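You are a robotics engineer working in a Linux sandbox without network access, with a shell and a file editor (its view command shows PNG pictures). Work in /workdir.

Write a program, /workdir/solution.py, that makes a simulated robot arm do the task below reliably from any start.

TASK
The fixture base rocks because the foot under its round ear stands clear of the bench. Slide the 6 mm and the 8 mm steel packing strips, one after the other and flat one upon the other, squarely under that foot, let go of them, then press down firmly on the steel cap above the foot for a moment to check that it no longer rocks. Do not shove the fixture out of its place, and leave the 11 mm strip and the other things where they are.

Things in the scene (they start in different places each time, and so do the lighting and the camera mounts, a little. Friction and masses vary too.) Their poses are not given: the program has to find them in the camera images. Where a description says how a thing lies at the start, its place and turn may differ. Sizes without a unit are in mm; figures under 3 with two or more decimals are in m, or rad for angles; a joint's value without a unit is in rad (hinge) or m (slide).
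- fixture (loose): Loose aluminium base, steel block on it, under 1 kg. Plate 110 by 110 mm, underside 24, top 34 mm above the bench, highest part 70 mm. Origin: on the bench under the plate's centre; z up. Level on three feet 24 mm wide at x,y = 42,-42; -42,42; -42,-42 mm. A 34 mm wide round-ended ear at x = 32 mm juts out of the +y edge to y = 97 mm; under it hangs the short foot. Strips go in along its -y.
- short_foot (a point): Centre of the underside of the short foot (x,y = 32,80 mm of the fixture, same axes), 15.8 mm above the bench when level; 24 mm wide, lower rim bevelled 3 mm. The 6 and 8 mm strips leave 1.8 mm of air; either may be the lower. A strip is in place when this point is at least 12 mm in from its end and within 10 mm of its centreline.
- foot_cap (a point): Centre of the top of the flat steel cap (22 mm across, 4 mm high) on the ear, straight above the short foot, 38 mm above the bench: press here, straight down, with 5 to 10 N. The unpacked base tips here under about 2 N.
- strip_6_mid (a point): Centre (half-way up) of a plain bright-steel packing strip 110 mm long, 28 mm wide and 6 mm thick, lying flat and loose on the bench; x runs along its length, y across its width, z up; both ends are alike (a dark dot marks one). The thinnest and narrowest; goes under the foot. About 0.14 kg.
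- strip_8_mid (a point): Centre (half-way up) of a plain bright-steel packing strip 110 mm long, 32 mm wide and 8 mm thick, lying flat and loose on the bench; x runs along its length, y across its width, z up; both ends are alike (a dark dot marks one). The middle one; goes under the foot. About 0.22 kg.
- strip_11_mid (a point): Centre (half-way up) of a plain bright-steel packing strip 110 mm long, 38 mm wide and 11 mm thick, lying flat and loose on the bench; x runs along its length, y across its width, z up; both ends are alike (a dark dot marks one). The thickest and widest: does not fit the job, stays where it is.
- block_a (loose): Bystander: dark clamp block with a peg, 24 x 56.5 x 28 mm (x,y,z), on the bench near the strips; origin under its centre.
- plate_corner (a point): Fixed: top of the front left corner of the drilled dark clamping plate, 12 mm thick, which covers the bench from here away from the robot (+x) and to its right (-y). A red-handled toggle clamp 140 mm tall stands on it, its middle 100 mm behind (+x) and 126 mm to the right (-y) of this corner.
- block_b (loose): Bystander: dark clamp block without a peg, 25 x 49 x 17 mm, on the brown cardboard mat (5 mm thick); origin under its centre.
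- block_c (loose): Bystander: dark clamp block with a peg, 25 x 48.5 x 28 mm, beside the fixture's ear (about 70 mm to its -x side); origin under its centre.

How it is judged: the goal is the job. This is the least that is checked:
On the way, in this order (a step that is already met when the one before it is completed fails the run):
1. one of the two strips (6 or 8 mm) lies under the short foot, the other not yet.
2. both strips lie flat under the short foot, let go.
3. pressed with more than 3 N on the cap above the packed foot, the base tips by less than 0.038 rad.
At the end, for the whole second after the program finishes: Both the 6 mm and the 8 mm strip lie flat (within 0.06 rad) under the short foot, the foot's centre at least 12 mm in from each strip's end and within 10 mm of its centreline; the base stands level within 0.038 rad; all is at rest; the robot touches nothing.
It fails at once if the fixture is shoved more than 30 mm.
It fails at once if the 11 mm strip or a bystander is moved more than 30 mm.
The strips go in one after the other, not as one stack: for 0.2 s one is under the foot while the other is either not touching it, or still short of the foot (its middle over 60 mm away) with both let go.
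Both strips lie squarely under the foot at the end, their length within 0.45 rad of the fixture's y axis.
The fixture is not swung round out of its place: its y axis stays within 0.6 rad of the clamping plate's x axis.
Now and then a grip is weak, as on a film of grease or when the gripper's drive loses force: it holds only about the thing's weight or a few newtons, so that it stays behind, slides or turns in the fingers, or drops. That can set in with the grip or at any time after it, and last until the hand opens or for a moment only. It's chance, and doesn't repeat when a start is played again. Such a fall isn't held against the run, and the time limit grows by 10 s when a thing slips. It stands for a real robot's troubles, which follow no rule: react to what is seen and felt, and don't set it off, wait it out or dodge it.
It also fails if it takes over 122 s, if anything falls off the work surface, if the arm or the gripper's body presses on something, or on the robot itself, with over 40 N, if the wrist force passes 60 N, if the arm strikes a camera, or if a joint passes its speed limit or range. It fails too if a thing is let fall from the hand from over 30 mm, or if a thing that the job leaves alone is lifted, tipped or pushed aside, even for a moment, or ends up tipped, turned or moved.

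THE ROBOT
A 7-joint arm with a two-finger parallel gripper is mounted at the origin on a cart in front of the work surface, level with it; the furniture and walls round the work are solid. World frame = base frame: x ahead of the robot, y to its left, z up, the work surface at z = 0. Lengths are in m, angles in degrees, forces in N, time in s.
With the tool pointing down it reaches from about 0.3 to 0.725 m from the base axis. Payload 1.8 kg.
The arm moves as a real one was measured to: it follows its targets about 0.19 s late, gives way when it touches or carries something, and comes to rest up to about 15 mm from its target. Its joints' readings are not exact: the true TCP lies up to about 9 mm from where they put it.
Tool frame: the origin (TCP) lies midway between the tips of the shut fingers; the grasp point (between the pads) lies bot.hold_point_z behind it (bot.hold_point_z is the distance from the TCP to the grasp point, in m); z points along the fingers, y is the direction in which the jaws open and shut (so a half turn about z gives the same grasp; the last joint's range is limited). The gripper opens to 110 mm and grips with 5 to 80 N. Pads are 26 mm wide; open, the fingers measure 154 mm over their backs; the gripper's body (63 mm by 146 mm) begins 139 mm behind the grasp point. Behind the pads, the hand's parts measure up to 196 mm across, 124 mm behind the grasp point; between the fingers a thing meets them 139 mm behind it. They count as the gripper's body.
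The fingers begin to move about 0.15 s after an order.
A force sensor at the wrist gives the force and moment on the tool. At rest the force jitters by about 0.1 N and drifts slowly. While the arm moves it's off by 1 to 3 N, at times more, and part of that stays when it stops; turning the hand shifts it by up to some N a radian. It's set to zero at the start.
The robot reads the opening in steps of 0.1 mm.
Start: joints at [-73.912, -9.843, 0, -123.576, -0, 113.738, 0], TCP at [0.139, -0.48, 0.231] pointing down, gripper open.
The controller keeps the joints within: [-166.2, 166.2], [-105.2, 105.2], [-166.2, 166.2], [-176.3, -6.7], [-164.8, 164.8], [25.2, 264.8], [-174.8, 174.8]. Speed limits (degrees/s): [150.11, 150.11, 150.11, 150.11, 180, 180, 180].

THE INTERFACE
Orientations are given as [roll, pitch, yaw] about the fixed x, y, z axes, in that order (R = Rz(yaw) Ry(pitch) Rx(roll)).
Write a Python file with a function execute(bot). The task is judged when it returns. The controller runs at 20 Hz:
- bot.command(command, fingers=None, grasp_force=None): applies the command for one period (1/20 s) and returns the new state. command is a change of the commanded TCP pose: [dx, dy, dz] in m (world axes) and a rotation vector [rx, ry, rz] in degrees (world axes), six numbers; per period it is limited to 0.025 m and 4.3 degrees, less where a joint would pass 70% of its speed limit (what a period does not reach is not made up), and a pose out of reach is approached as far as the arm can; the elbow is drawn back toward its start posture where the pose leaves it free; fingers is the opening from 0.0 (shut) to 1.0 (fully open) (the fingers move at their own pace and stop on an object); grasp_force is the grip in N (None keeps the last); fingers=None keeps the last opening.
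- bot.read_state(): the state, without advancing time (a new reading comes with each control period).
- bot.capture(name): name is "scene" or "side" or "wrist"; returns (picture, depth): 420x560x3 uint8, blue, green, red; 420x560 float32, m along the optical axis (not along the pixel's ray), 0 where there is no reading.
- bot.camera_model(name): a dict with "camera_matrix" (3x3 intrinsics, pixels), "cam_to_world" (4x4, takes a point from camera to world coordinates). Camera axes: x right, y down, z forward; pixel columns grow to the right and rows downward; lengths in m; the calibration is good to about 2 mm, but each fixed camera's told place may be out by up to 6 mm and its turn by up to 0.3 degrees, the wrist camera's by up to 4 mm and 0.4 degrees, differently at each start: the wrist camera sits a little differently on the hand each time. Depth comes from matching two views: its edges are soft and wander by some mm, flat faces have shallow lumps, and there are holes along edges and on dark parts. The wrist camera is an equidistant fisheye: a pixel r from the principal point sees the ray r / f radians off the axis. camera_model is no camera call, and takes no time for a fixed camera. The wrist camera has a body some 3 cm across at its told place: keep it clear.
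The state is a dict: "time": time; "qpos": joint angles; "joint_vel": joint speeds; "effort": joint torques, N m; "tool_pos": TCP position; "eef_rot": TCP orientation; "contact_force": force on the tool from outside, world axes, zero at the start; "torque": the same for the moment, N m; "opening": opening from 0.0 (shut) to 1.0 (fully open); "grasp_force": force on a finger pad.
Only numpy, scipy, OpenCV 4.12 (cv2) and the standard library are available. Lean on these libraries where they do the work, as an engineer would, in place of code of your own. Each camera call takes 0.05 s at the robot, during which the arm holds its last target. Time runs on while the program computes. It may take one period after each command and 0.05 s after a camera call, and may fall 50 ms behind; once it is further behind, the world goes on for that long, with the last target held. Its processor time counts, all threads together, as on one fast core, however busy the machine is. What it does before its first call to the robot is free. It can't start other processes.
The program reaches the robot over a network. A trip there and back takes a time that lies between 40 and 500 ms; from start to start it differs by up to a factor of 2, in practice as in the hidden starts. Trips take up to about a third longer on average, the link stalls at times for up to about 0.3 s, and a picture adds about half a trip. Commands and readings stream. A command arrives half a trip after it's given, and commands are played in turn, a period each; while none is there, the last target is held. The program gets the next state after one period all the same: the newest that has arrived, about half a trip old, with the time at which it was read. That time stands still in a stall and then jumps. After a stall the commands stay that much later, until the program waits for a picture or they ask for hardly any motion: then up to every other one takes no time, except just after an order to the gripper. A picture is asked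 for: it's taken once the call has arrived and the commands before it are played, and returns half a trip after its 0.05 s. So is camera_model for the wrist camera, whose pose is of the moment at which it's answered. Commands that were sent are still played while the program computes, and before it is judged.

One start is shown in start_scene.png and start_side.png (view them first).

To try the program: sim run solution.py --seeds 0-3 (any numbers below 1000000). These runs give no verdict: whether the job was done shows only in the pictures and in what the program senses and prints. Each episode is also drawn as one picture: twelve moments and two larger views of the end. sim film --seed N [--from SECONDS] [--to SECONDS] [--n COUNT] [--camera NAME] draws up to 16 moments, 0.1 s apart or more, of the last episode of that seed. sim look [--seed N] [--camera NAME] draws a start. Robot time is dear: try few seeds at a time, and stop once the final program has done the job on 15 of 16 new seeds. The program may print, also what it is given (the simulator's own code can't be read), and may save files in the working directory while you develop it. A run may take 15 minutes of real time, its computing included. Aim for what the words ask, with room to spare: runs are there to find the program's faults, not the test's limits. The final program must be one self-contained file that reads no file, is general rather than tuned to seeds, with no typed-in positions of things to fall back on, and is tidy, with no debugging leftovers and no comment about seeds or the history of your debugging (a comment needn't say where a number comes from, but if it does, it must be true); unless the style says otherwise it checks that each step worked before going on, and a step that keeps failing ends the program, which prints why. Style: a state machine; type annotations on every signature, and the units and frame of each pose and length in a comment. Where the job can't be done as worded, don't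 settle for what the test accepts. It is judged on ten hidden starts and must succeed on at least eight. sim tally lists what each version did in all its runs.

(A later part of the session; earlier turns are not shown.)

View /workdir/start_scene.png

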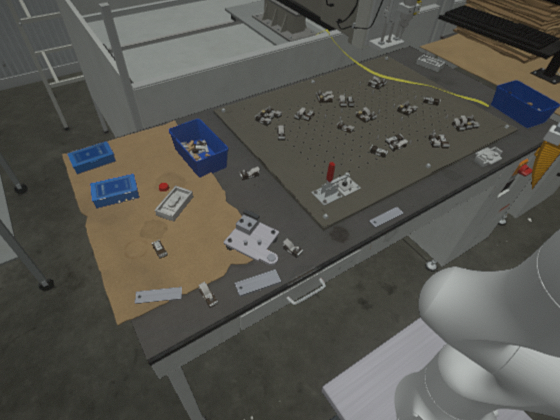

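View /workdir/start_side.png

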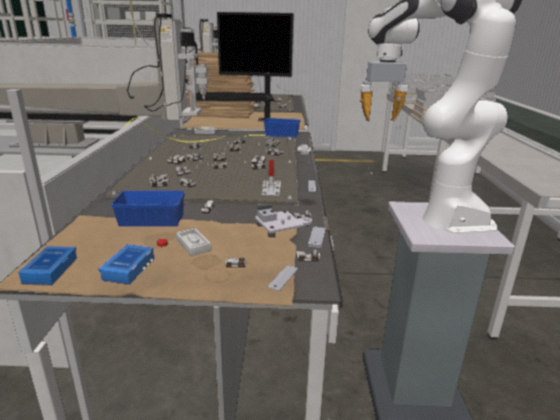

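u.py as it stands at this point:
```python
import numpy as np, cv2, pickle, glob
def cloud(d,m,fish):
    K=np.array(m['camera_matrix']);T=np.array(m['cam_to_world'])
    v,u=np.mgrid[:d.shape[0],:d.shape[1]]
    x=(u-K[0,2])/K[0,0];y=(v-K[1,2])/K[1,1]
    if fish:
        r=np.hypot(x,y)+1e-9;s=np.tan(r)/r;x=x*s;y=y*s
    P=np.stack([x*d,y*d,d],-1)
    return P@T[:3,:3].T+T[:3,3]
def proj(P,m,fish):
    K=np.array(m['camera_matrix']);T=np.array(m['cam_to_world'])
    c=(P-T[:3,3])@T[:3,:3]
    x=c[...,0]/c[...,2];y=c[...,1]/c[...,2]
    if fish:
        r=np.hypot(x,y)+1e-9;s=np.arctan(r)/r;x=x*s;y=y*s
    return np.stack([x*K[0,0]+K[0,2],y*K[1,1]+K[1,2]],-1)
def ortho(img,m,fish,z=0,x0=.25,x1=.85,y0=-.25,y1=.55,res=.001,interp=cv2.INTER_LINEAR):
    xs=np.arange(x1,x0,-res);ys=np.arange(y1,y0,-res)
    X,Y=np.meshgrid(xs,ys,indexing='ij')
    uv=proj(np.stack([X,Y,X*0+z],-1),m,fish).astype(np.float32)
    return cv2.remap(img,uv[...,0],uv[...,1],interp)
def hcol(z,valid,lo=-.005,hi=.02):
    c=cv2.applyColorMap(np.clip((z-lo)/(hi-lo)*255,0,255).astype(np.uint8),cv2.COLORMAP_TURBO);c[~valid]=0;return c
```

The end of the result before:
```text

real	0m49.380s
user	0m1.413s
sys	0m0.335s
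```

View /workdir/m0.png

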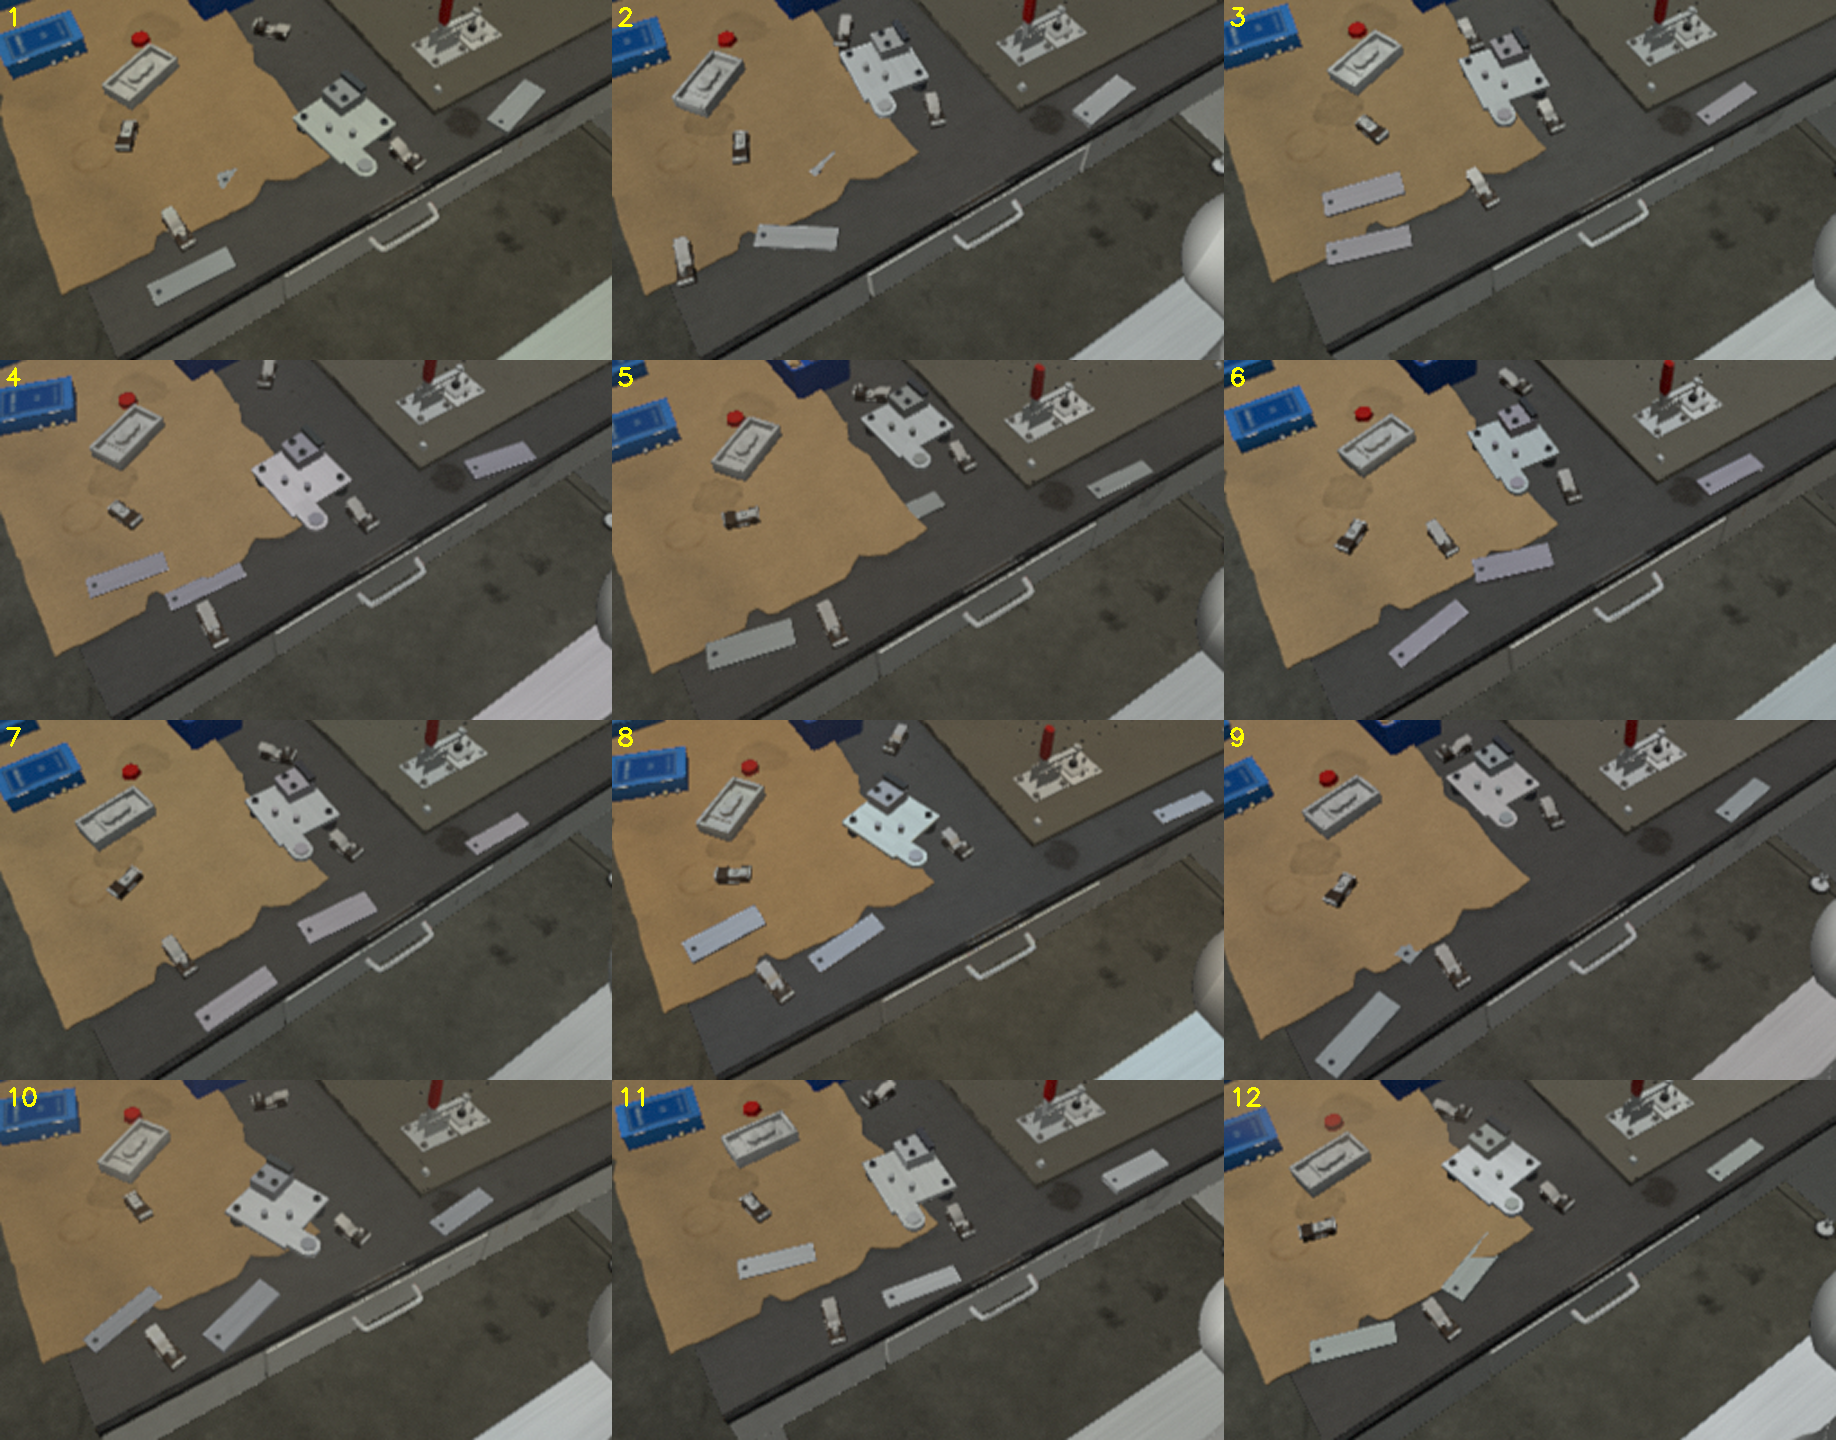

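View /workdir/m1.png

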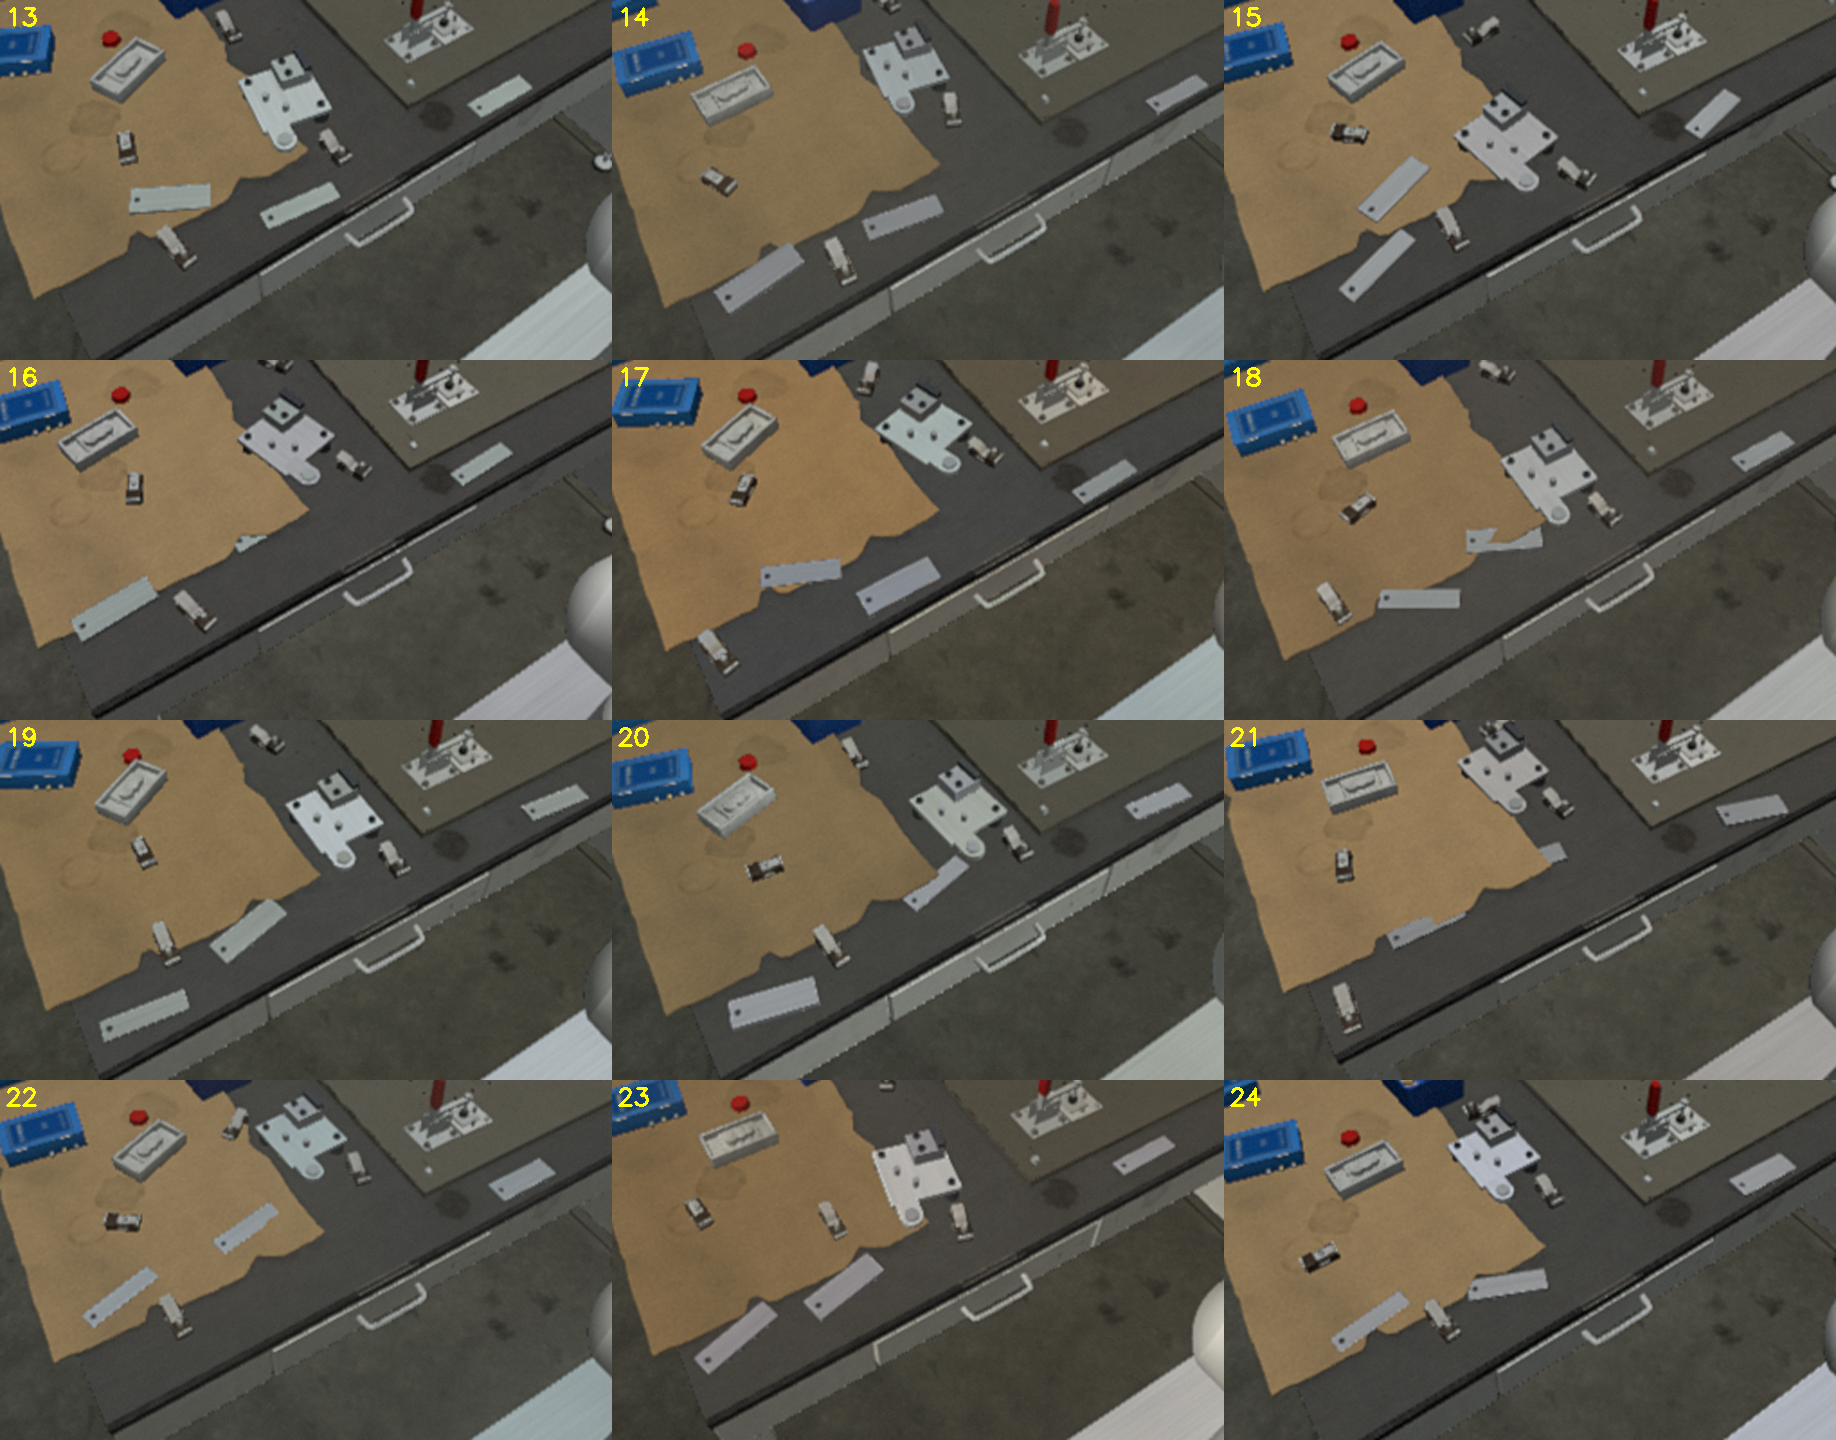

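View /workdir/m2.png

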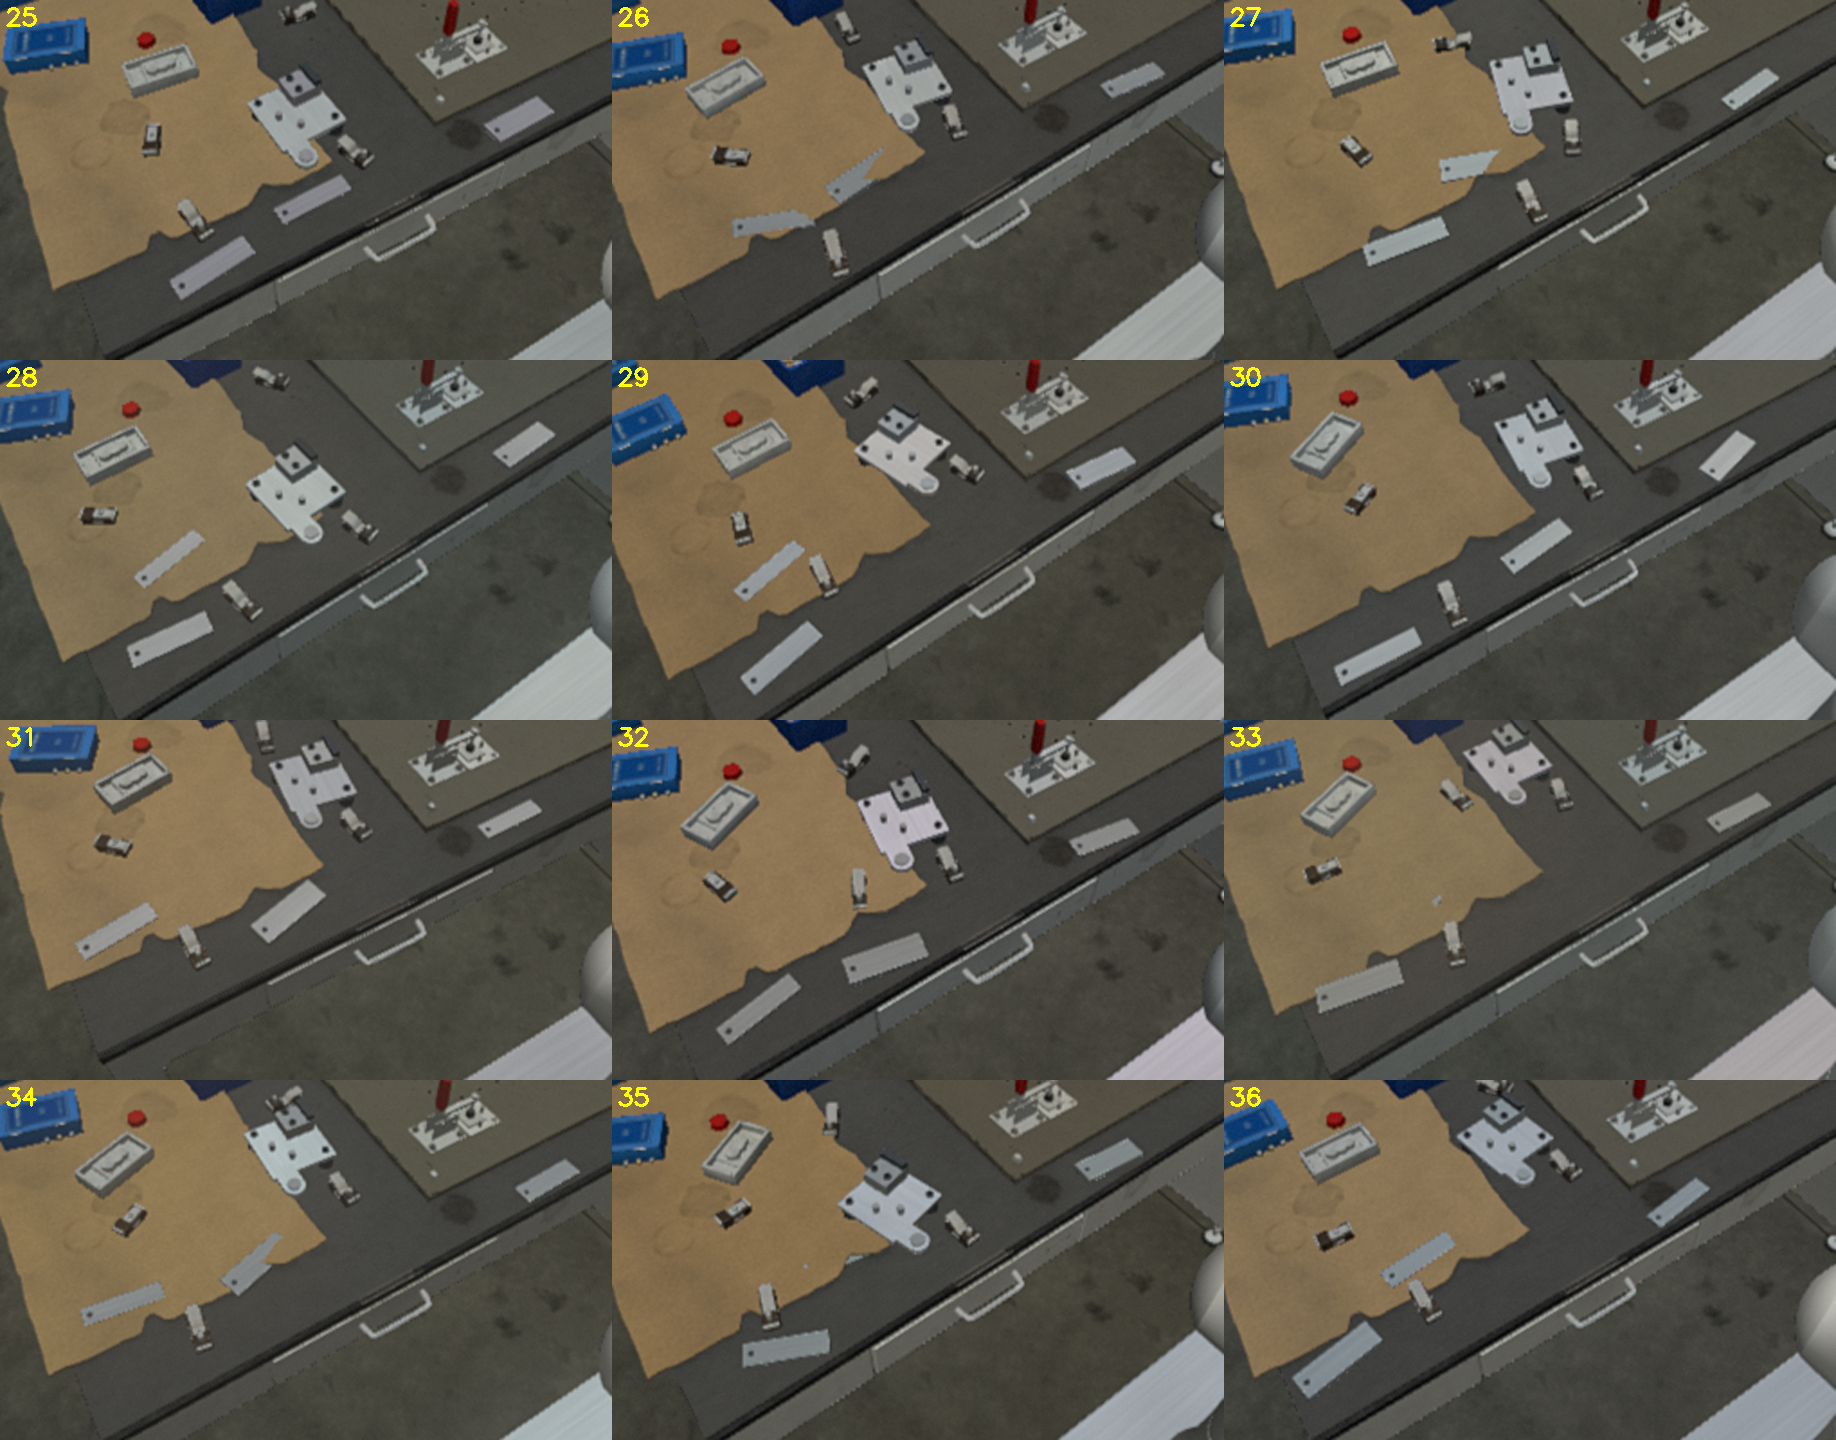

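```bash
cd /workdir; cat > p2.py <<'E'
import numpy as np, pickle, time
from scipy.spatial.transform import Rotation as R
def execute(bot):
    s=bot.read_state(); log=[]; caps=[]
    C={'p':np.array(s['tool_pos']),'r':R.from_euler('xyz',s['eef_rot'],degrees=True)}
    def step(dp=np.zeros(3),dr=np.zeros(3),f=None):
        s=bot.command([*dp,*dr],fingers=f)
        C['p']=C['p']+dp;C['r']=R.from_rotvec(dr,degrees=True)*C['r']
        log.append(np.r_[s['time'],C['p'],s['tool_pos'],s['contact_force'],s['eef_rot'],C['r'].as_euler('xyz',degrees=True),s['opening'],s['torque'],s['qpos']]);return s
    def move(p,yaw,T,f=None):
        n=int(T*20);dp=np.array(p)-C['p'];dr=(R.from_euler('xyz',[180,0,yaw],degrees=True)*C['r'].inv()).as_rotvec(degrees=True)
        t=np.linspace(0,1,n+1);w=np.diff(t*t*(3-2*t))
        for k in w: step(dp*k,dr*k,f)
    def wait(T,f=None):
        for _ in range(int(T*20)): step(f=f)
    def cap(n='wrist'):
        p,d=bot.capture(n);m=bot.camera_model(n);caps.append((p,d,m,step()))
    move([.45,-.1,.25],0,2.5);wait(1.5);cap()
    move([.45,.22,.25],0,1.5);wait(1.5);cap()
    move([.50,.22,.08],0,1.5);wait(1.5);cap()
    move([.55,.22,.05],-90,2);wait(1.5,.45);cap()
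    move([.42,.18,.05],0,2);wait(1.5,0);cap()
    move([.42,.18,.025],0,1);wait(1)
    f0=bot.read_state()['contact_force'][2]
    for i in range(200):
        s=step(np.array([0,0,-.0004]))
        if s['contact_force'][2]-f0>8:break
    wait(1.5);cap()
    for i in range(50): step(np.array([0,0,.0004]))
    wait(1)
    for d in ([1,0,0],[-1,0,0],[0,1,0],[0,-1,0]):
        for i in range(30): step(np.array(d)*.001)
        wait(1)
    move([.42,.06,.09],0,1.5);wait(1.5,.3);cap()
    pickle.dump((np.array(log),caps),open('d/p2.pkl','wb'))
E
sim run p2.py --seeds 1
cat >> u.py <<'E'
def plot(t,series,fn,W=1700,H=200):
    rows=[]
    for name,ys in series:
        ys=np.atleast_2d(np.array(ys));im=np.full((H,W,3),255,np.uint8);lo,hi=ys.min(),ys.max()+1e-9
        for k in range(int(t[0])+1,int(t[-1])+1):
            x=int((k-t[0])/(t[-1]-t[0])*(W-1));cv2.line(im,(x,0),(x,H),(230,230,230));
            if k%2==0:cv2.putText(im,str(k),(x,H-3),0,.35,(0,0,0))
        if lo<0<hi: y=int((H-10)*(hi)/(hi-lo))+5;cv2.line(im,(0,y),(W,y),(180,180,180))
        for y,c in zip(ys,[(0,0,220),(0,150,0),(220,0,0),(0,0,0)]):
            cv2.polylines(im,[np.stack([(t-t[0])/(t[-1]-t[0])*(W-1),(H-10)*(hi-y)/(hi-lo)+5],1).astype(np.int32)],False,c,1,cv2.LINE_AA)
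        cv2.putText(im,f'{name} [{lo:.2f},{hi:.2f}]',(5,15),0,.5,(0,0,0));im[-1]=0;rows.append(im)
    cv2.imwrite(fn,np.vstack(rows))
E
python3 - <<'E'
from u import *
from scipy.spatial.transform import Rotation as R
np.set_printoptions(precision=4,suppress=True,linewidth=200)
L,caps=pickle.load(open('d/p2.pkl','rb'))
e=(L[:,4:7]-L[:,1:4])*1e3
er=(L[:,10:13]-L[:,13:16]+180)%360-180
plot(L[:,0],[('pos',L[:,4:7].T),('err',np.clip(e.T,-15,15)),('F',L[:,7:10].T),('rot',np.clip(er.T,-2,2)),('z',np.clip(L[:,[3,6]].T*1e3,-50,30)),('op',L[:,16])],'a.png')
for p,d,m,s in caps:
    T=np.eye(4);T[:3,:3]=R.from_euler('xyz',s['eef_rot'],degrees=True).as_matrix();T[:3,3]=s['tool_pos']
    X=np.linalg.inv(T)@m['cam_to_world'];print(X[:3,3],R.from_matrix(X[:3,:3]).as_euler('xyz',degrees=True),s['tool_pos'])
cv2.imwrite('b.png',np.vstack([np.hstack([c[0] for c in caps[:4]]),np.hstack([hcol(cloud(c[1],c[2],True)[...,2],c[1]>0,-.01,.03) for c in caps[:4]]),np.hstack([c[0] for c in caps[4:]]+[hcol(cloud(c[1],c[2],True)[...,2],c[1]>0,-.01,.06) for c in caps[6:]])]))
E
```

View /workdir/a.png

View /workdir/b.png

```text
seed 1: ran (48.52 s)
  peaks (forces smoothed over 0.04 s; joint_speed as a share of its limit): {'wrist_N': 12.2, 'joint_speed': 0.37}
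seed 1 drawn, picture: /workdir/pics/film_2_1.png
1 run
[ 0.0727  0.0053 -0.2221] [-12.7454  -0.0708  89.9684] [ 0.4511 -0.0972  0.2486]
[ 0.0727  0.0053 -0.2221] [-12.7456  -0.0709  89.9653] [0.4497 0.2216 0.2486]
[ 0.0727  0.0053 -0.2221] [-12.7458  -0.0708  89.964 ] [0.4959 0.2186 0.0793]
[ 0.0727  0.0053 -0.2221] [-12.7458  -0.0712  89.9639] [0.5435 0.2148 0.0519]
[ 0.0727  0.0053 -0.2221] [-12.746   -0.0705  89.9642] [0.4218 0.1815 0.048 ]
[ 0.0727  0.0053 -0.2221] [-12.7462  -0.0704  89.9637] [0.4196 0.1809 0.003 ]
[ 0.0727  0.0053 -0.2221] [-12.7467  -0.0708  89.9637] [0.4297 0.0635 0.0872]
```

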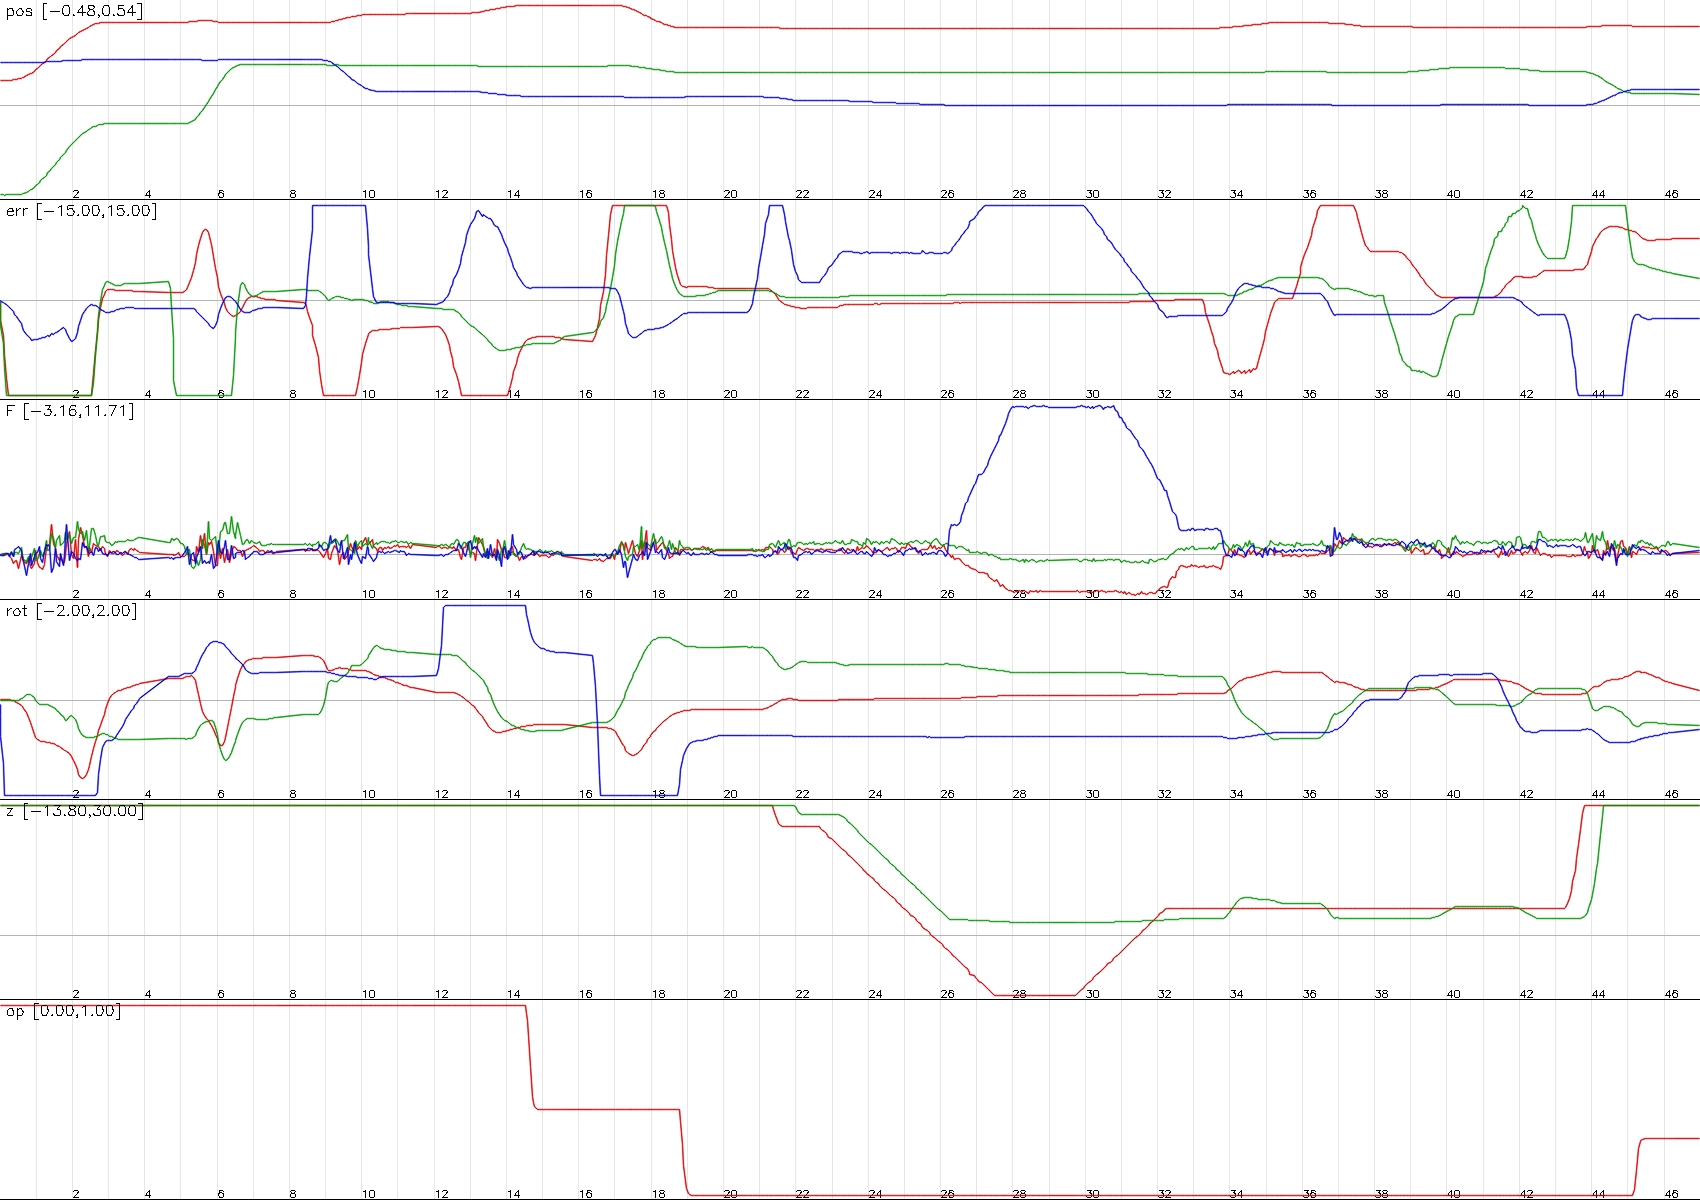

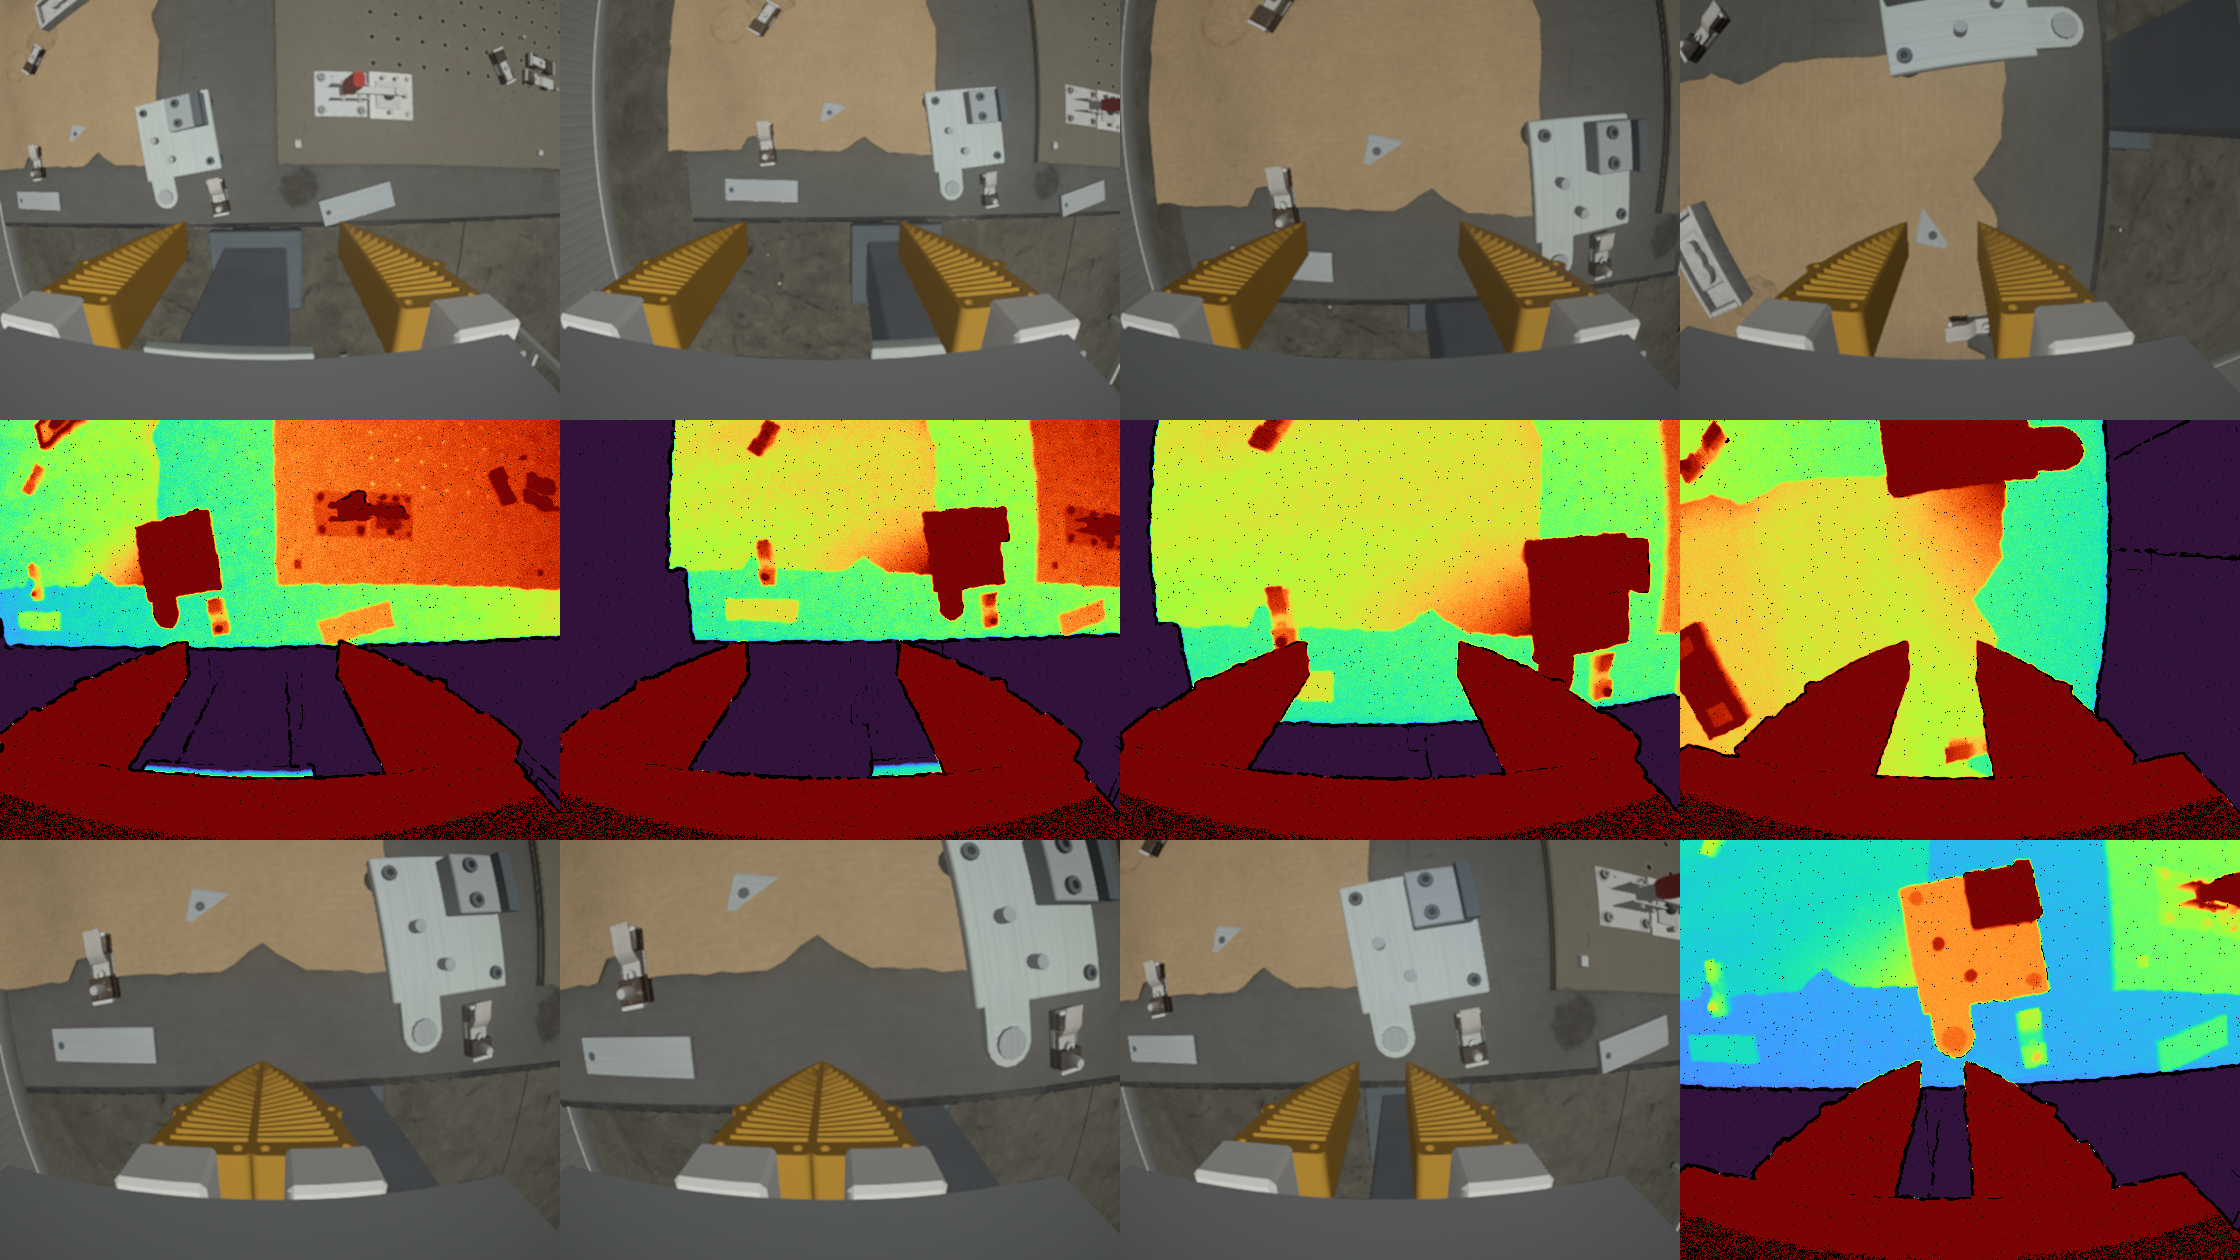

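```bash
cd /workdir; cat > p3.py <<'E'
import numpy as np, pickle, time
from scipy.spatial.transform import Rotation as R
def execute(bot):
    s=bot.read_state(); caps=[]
    C={'p':np.array(s['tool_pos']),'r':R.from_euler('xyz',s['eef_rot'],degrees=True)}
    def step(dp=np.zeros(3),dr=np.zeros(3),f=None):
        s=bot.command([*dp,*dr],fingers=f)
        C['p']=C['p']+dp;C['r']=R.from_rotvec(dr,degrees=True)*C['r'];return s
    def move(p,yaw,T,f=None):
        n=int(T*20);dp=np.array(p)-C['p'];dr=(R.from_euler('xyz',[180,0,yaw],degrees=True)*C['r'].inv()).as_rotvec(degrees=True)
        t=np.linspace(0,1,n+1);w=np.diff(t*t*(3-2*t))
        for k in w: step(dp*k,dr*k,f)
    def cap(n='wrist'):
        for _ in range(10): step()
        p,d=bot.capture(n);s=bot.read_state();m=bot.camera_model(n);caps.append((p,d,m,s,bot.read_state()))
    p,d=bot.capture('scene');sc=(p,d,bot.camera_model('scene'))
    move([.42,-.1,.19],0,2.);cap()
    move([.42,.22,.17],0,1.3);cap()
    move([.46,.18,.09],0,.8);cap()
    fn='d/s_%d.pkl'%int(time.time()*1000);print(fn)
    pickle.dump((sc,caps),open(fn,'wb'))
E
for s in 2 5 9 16 21 33 35 26 4 15 17 29; do f=$(sim run p3.py --seeds $s | tee -a d/log.txt| grep -o 'd/s_[0-9]*.pkl'); mv $f d/seed$s.pkl; done; grep ran d/log.txt
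python3 - <<'E'
from u import *
S=[2,5,9,16,21,33,35,26,4,15,17,29]
ims=[]
for s in S:
    sc,caps=pickle.load(open(f'd/seed{s}.pkl','rb'))
    p,d,m,s0,s1=caps[2];print(s,s0['time'],s1['time'],np.round((s0['tool_pos']-s1['tool_pos'])*1e3,2))
    im=ortho(p,m,True,z=.008,x0=.37,x1=.68,y0=-.03,y1=.42,res=.0007);cv2.putText(im,str(s),(5,25),0,.8,(0,255,255),2);ims.append(im)
cv2.imwrite('a.png',np.vstack([np.hstack(ims[i:i+3]) for i in range(0,12,3)]))
E
```

View /workdir/a.png

```text
seed 2: ran (9.59 s)
seed 5: ran (8.93 s)
seed 9: ran (8.93 s)
seed 16: ran (9.06 s)
seed 21: ran (8.69 s)
seed 33: ran (8.99 s)
seed 35: ran (9.61 s)
seed 26: ran (9.26 s)
seed 4: ran (9.52 s)
seed 15: ran (9.62 s)
seed 17: ran (8.87 s)
seed 29: ran (9.96 s)
2 7.8583 8.15 [-0.1   0.25 -0.01]
5 7.3833 7.55 [-0.08  0.2  -0.01]
9 7.3583 7.55 [-0.1   0.24 -0.01]
16 7.4 7.6583 [-0.1   0.23 -0.02]
21 7.125 7.3083 [-0.09  0.23 -0.01]
33 7.4167 7.6 [-0.04  0.1  -0.01]
35 7.9083 8.1833 [-0.1   0.24 -0.02]
26 7.6167 7.85 [-0.1   0.24 -0.01]
4 7.825 8.1 [-0.11  0.26 -0.02]
15 7.925 8.1667 [-0.07  0.16 -0.01]
17 7.3083 7.4917 [-0.11  0.24 -0.02]
29 8.1917 8.4917 [-0.07  0.17 -0.01]
```

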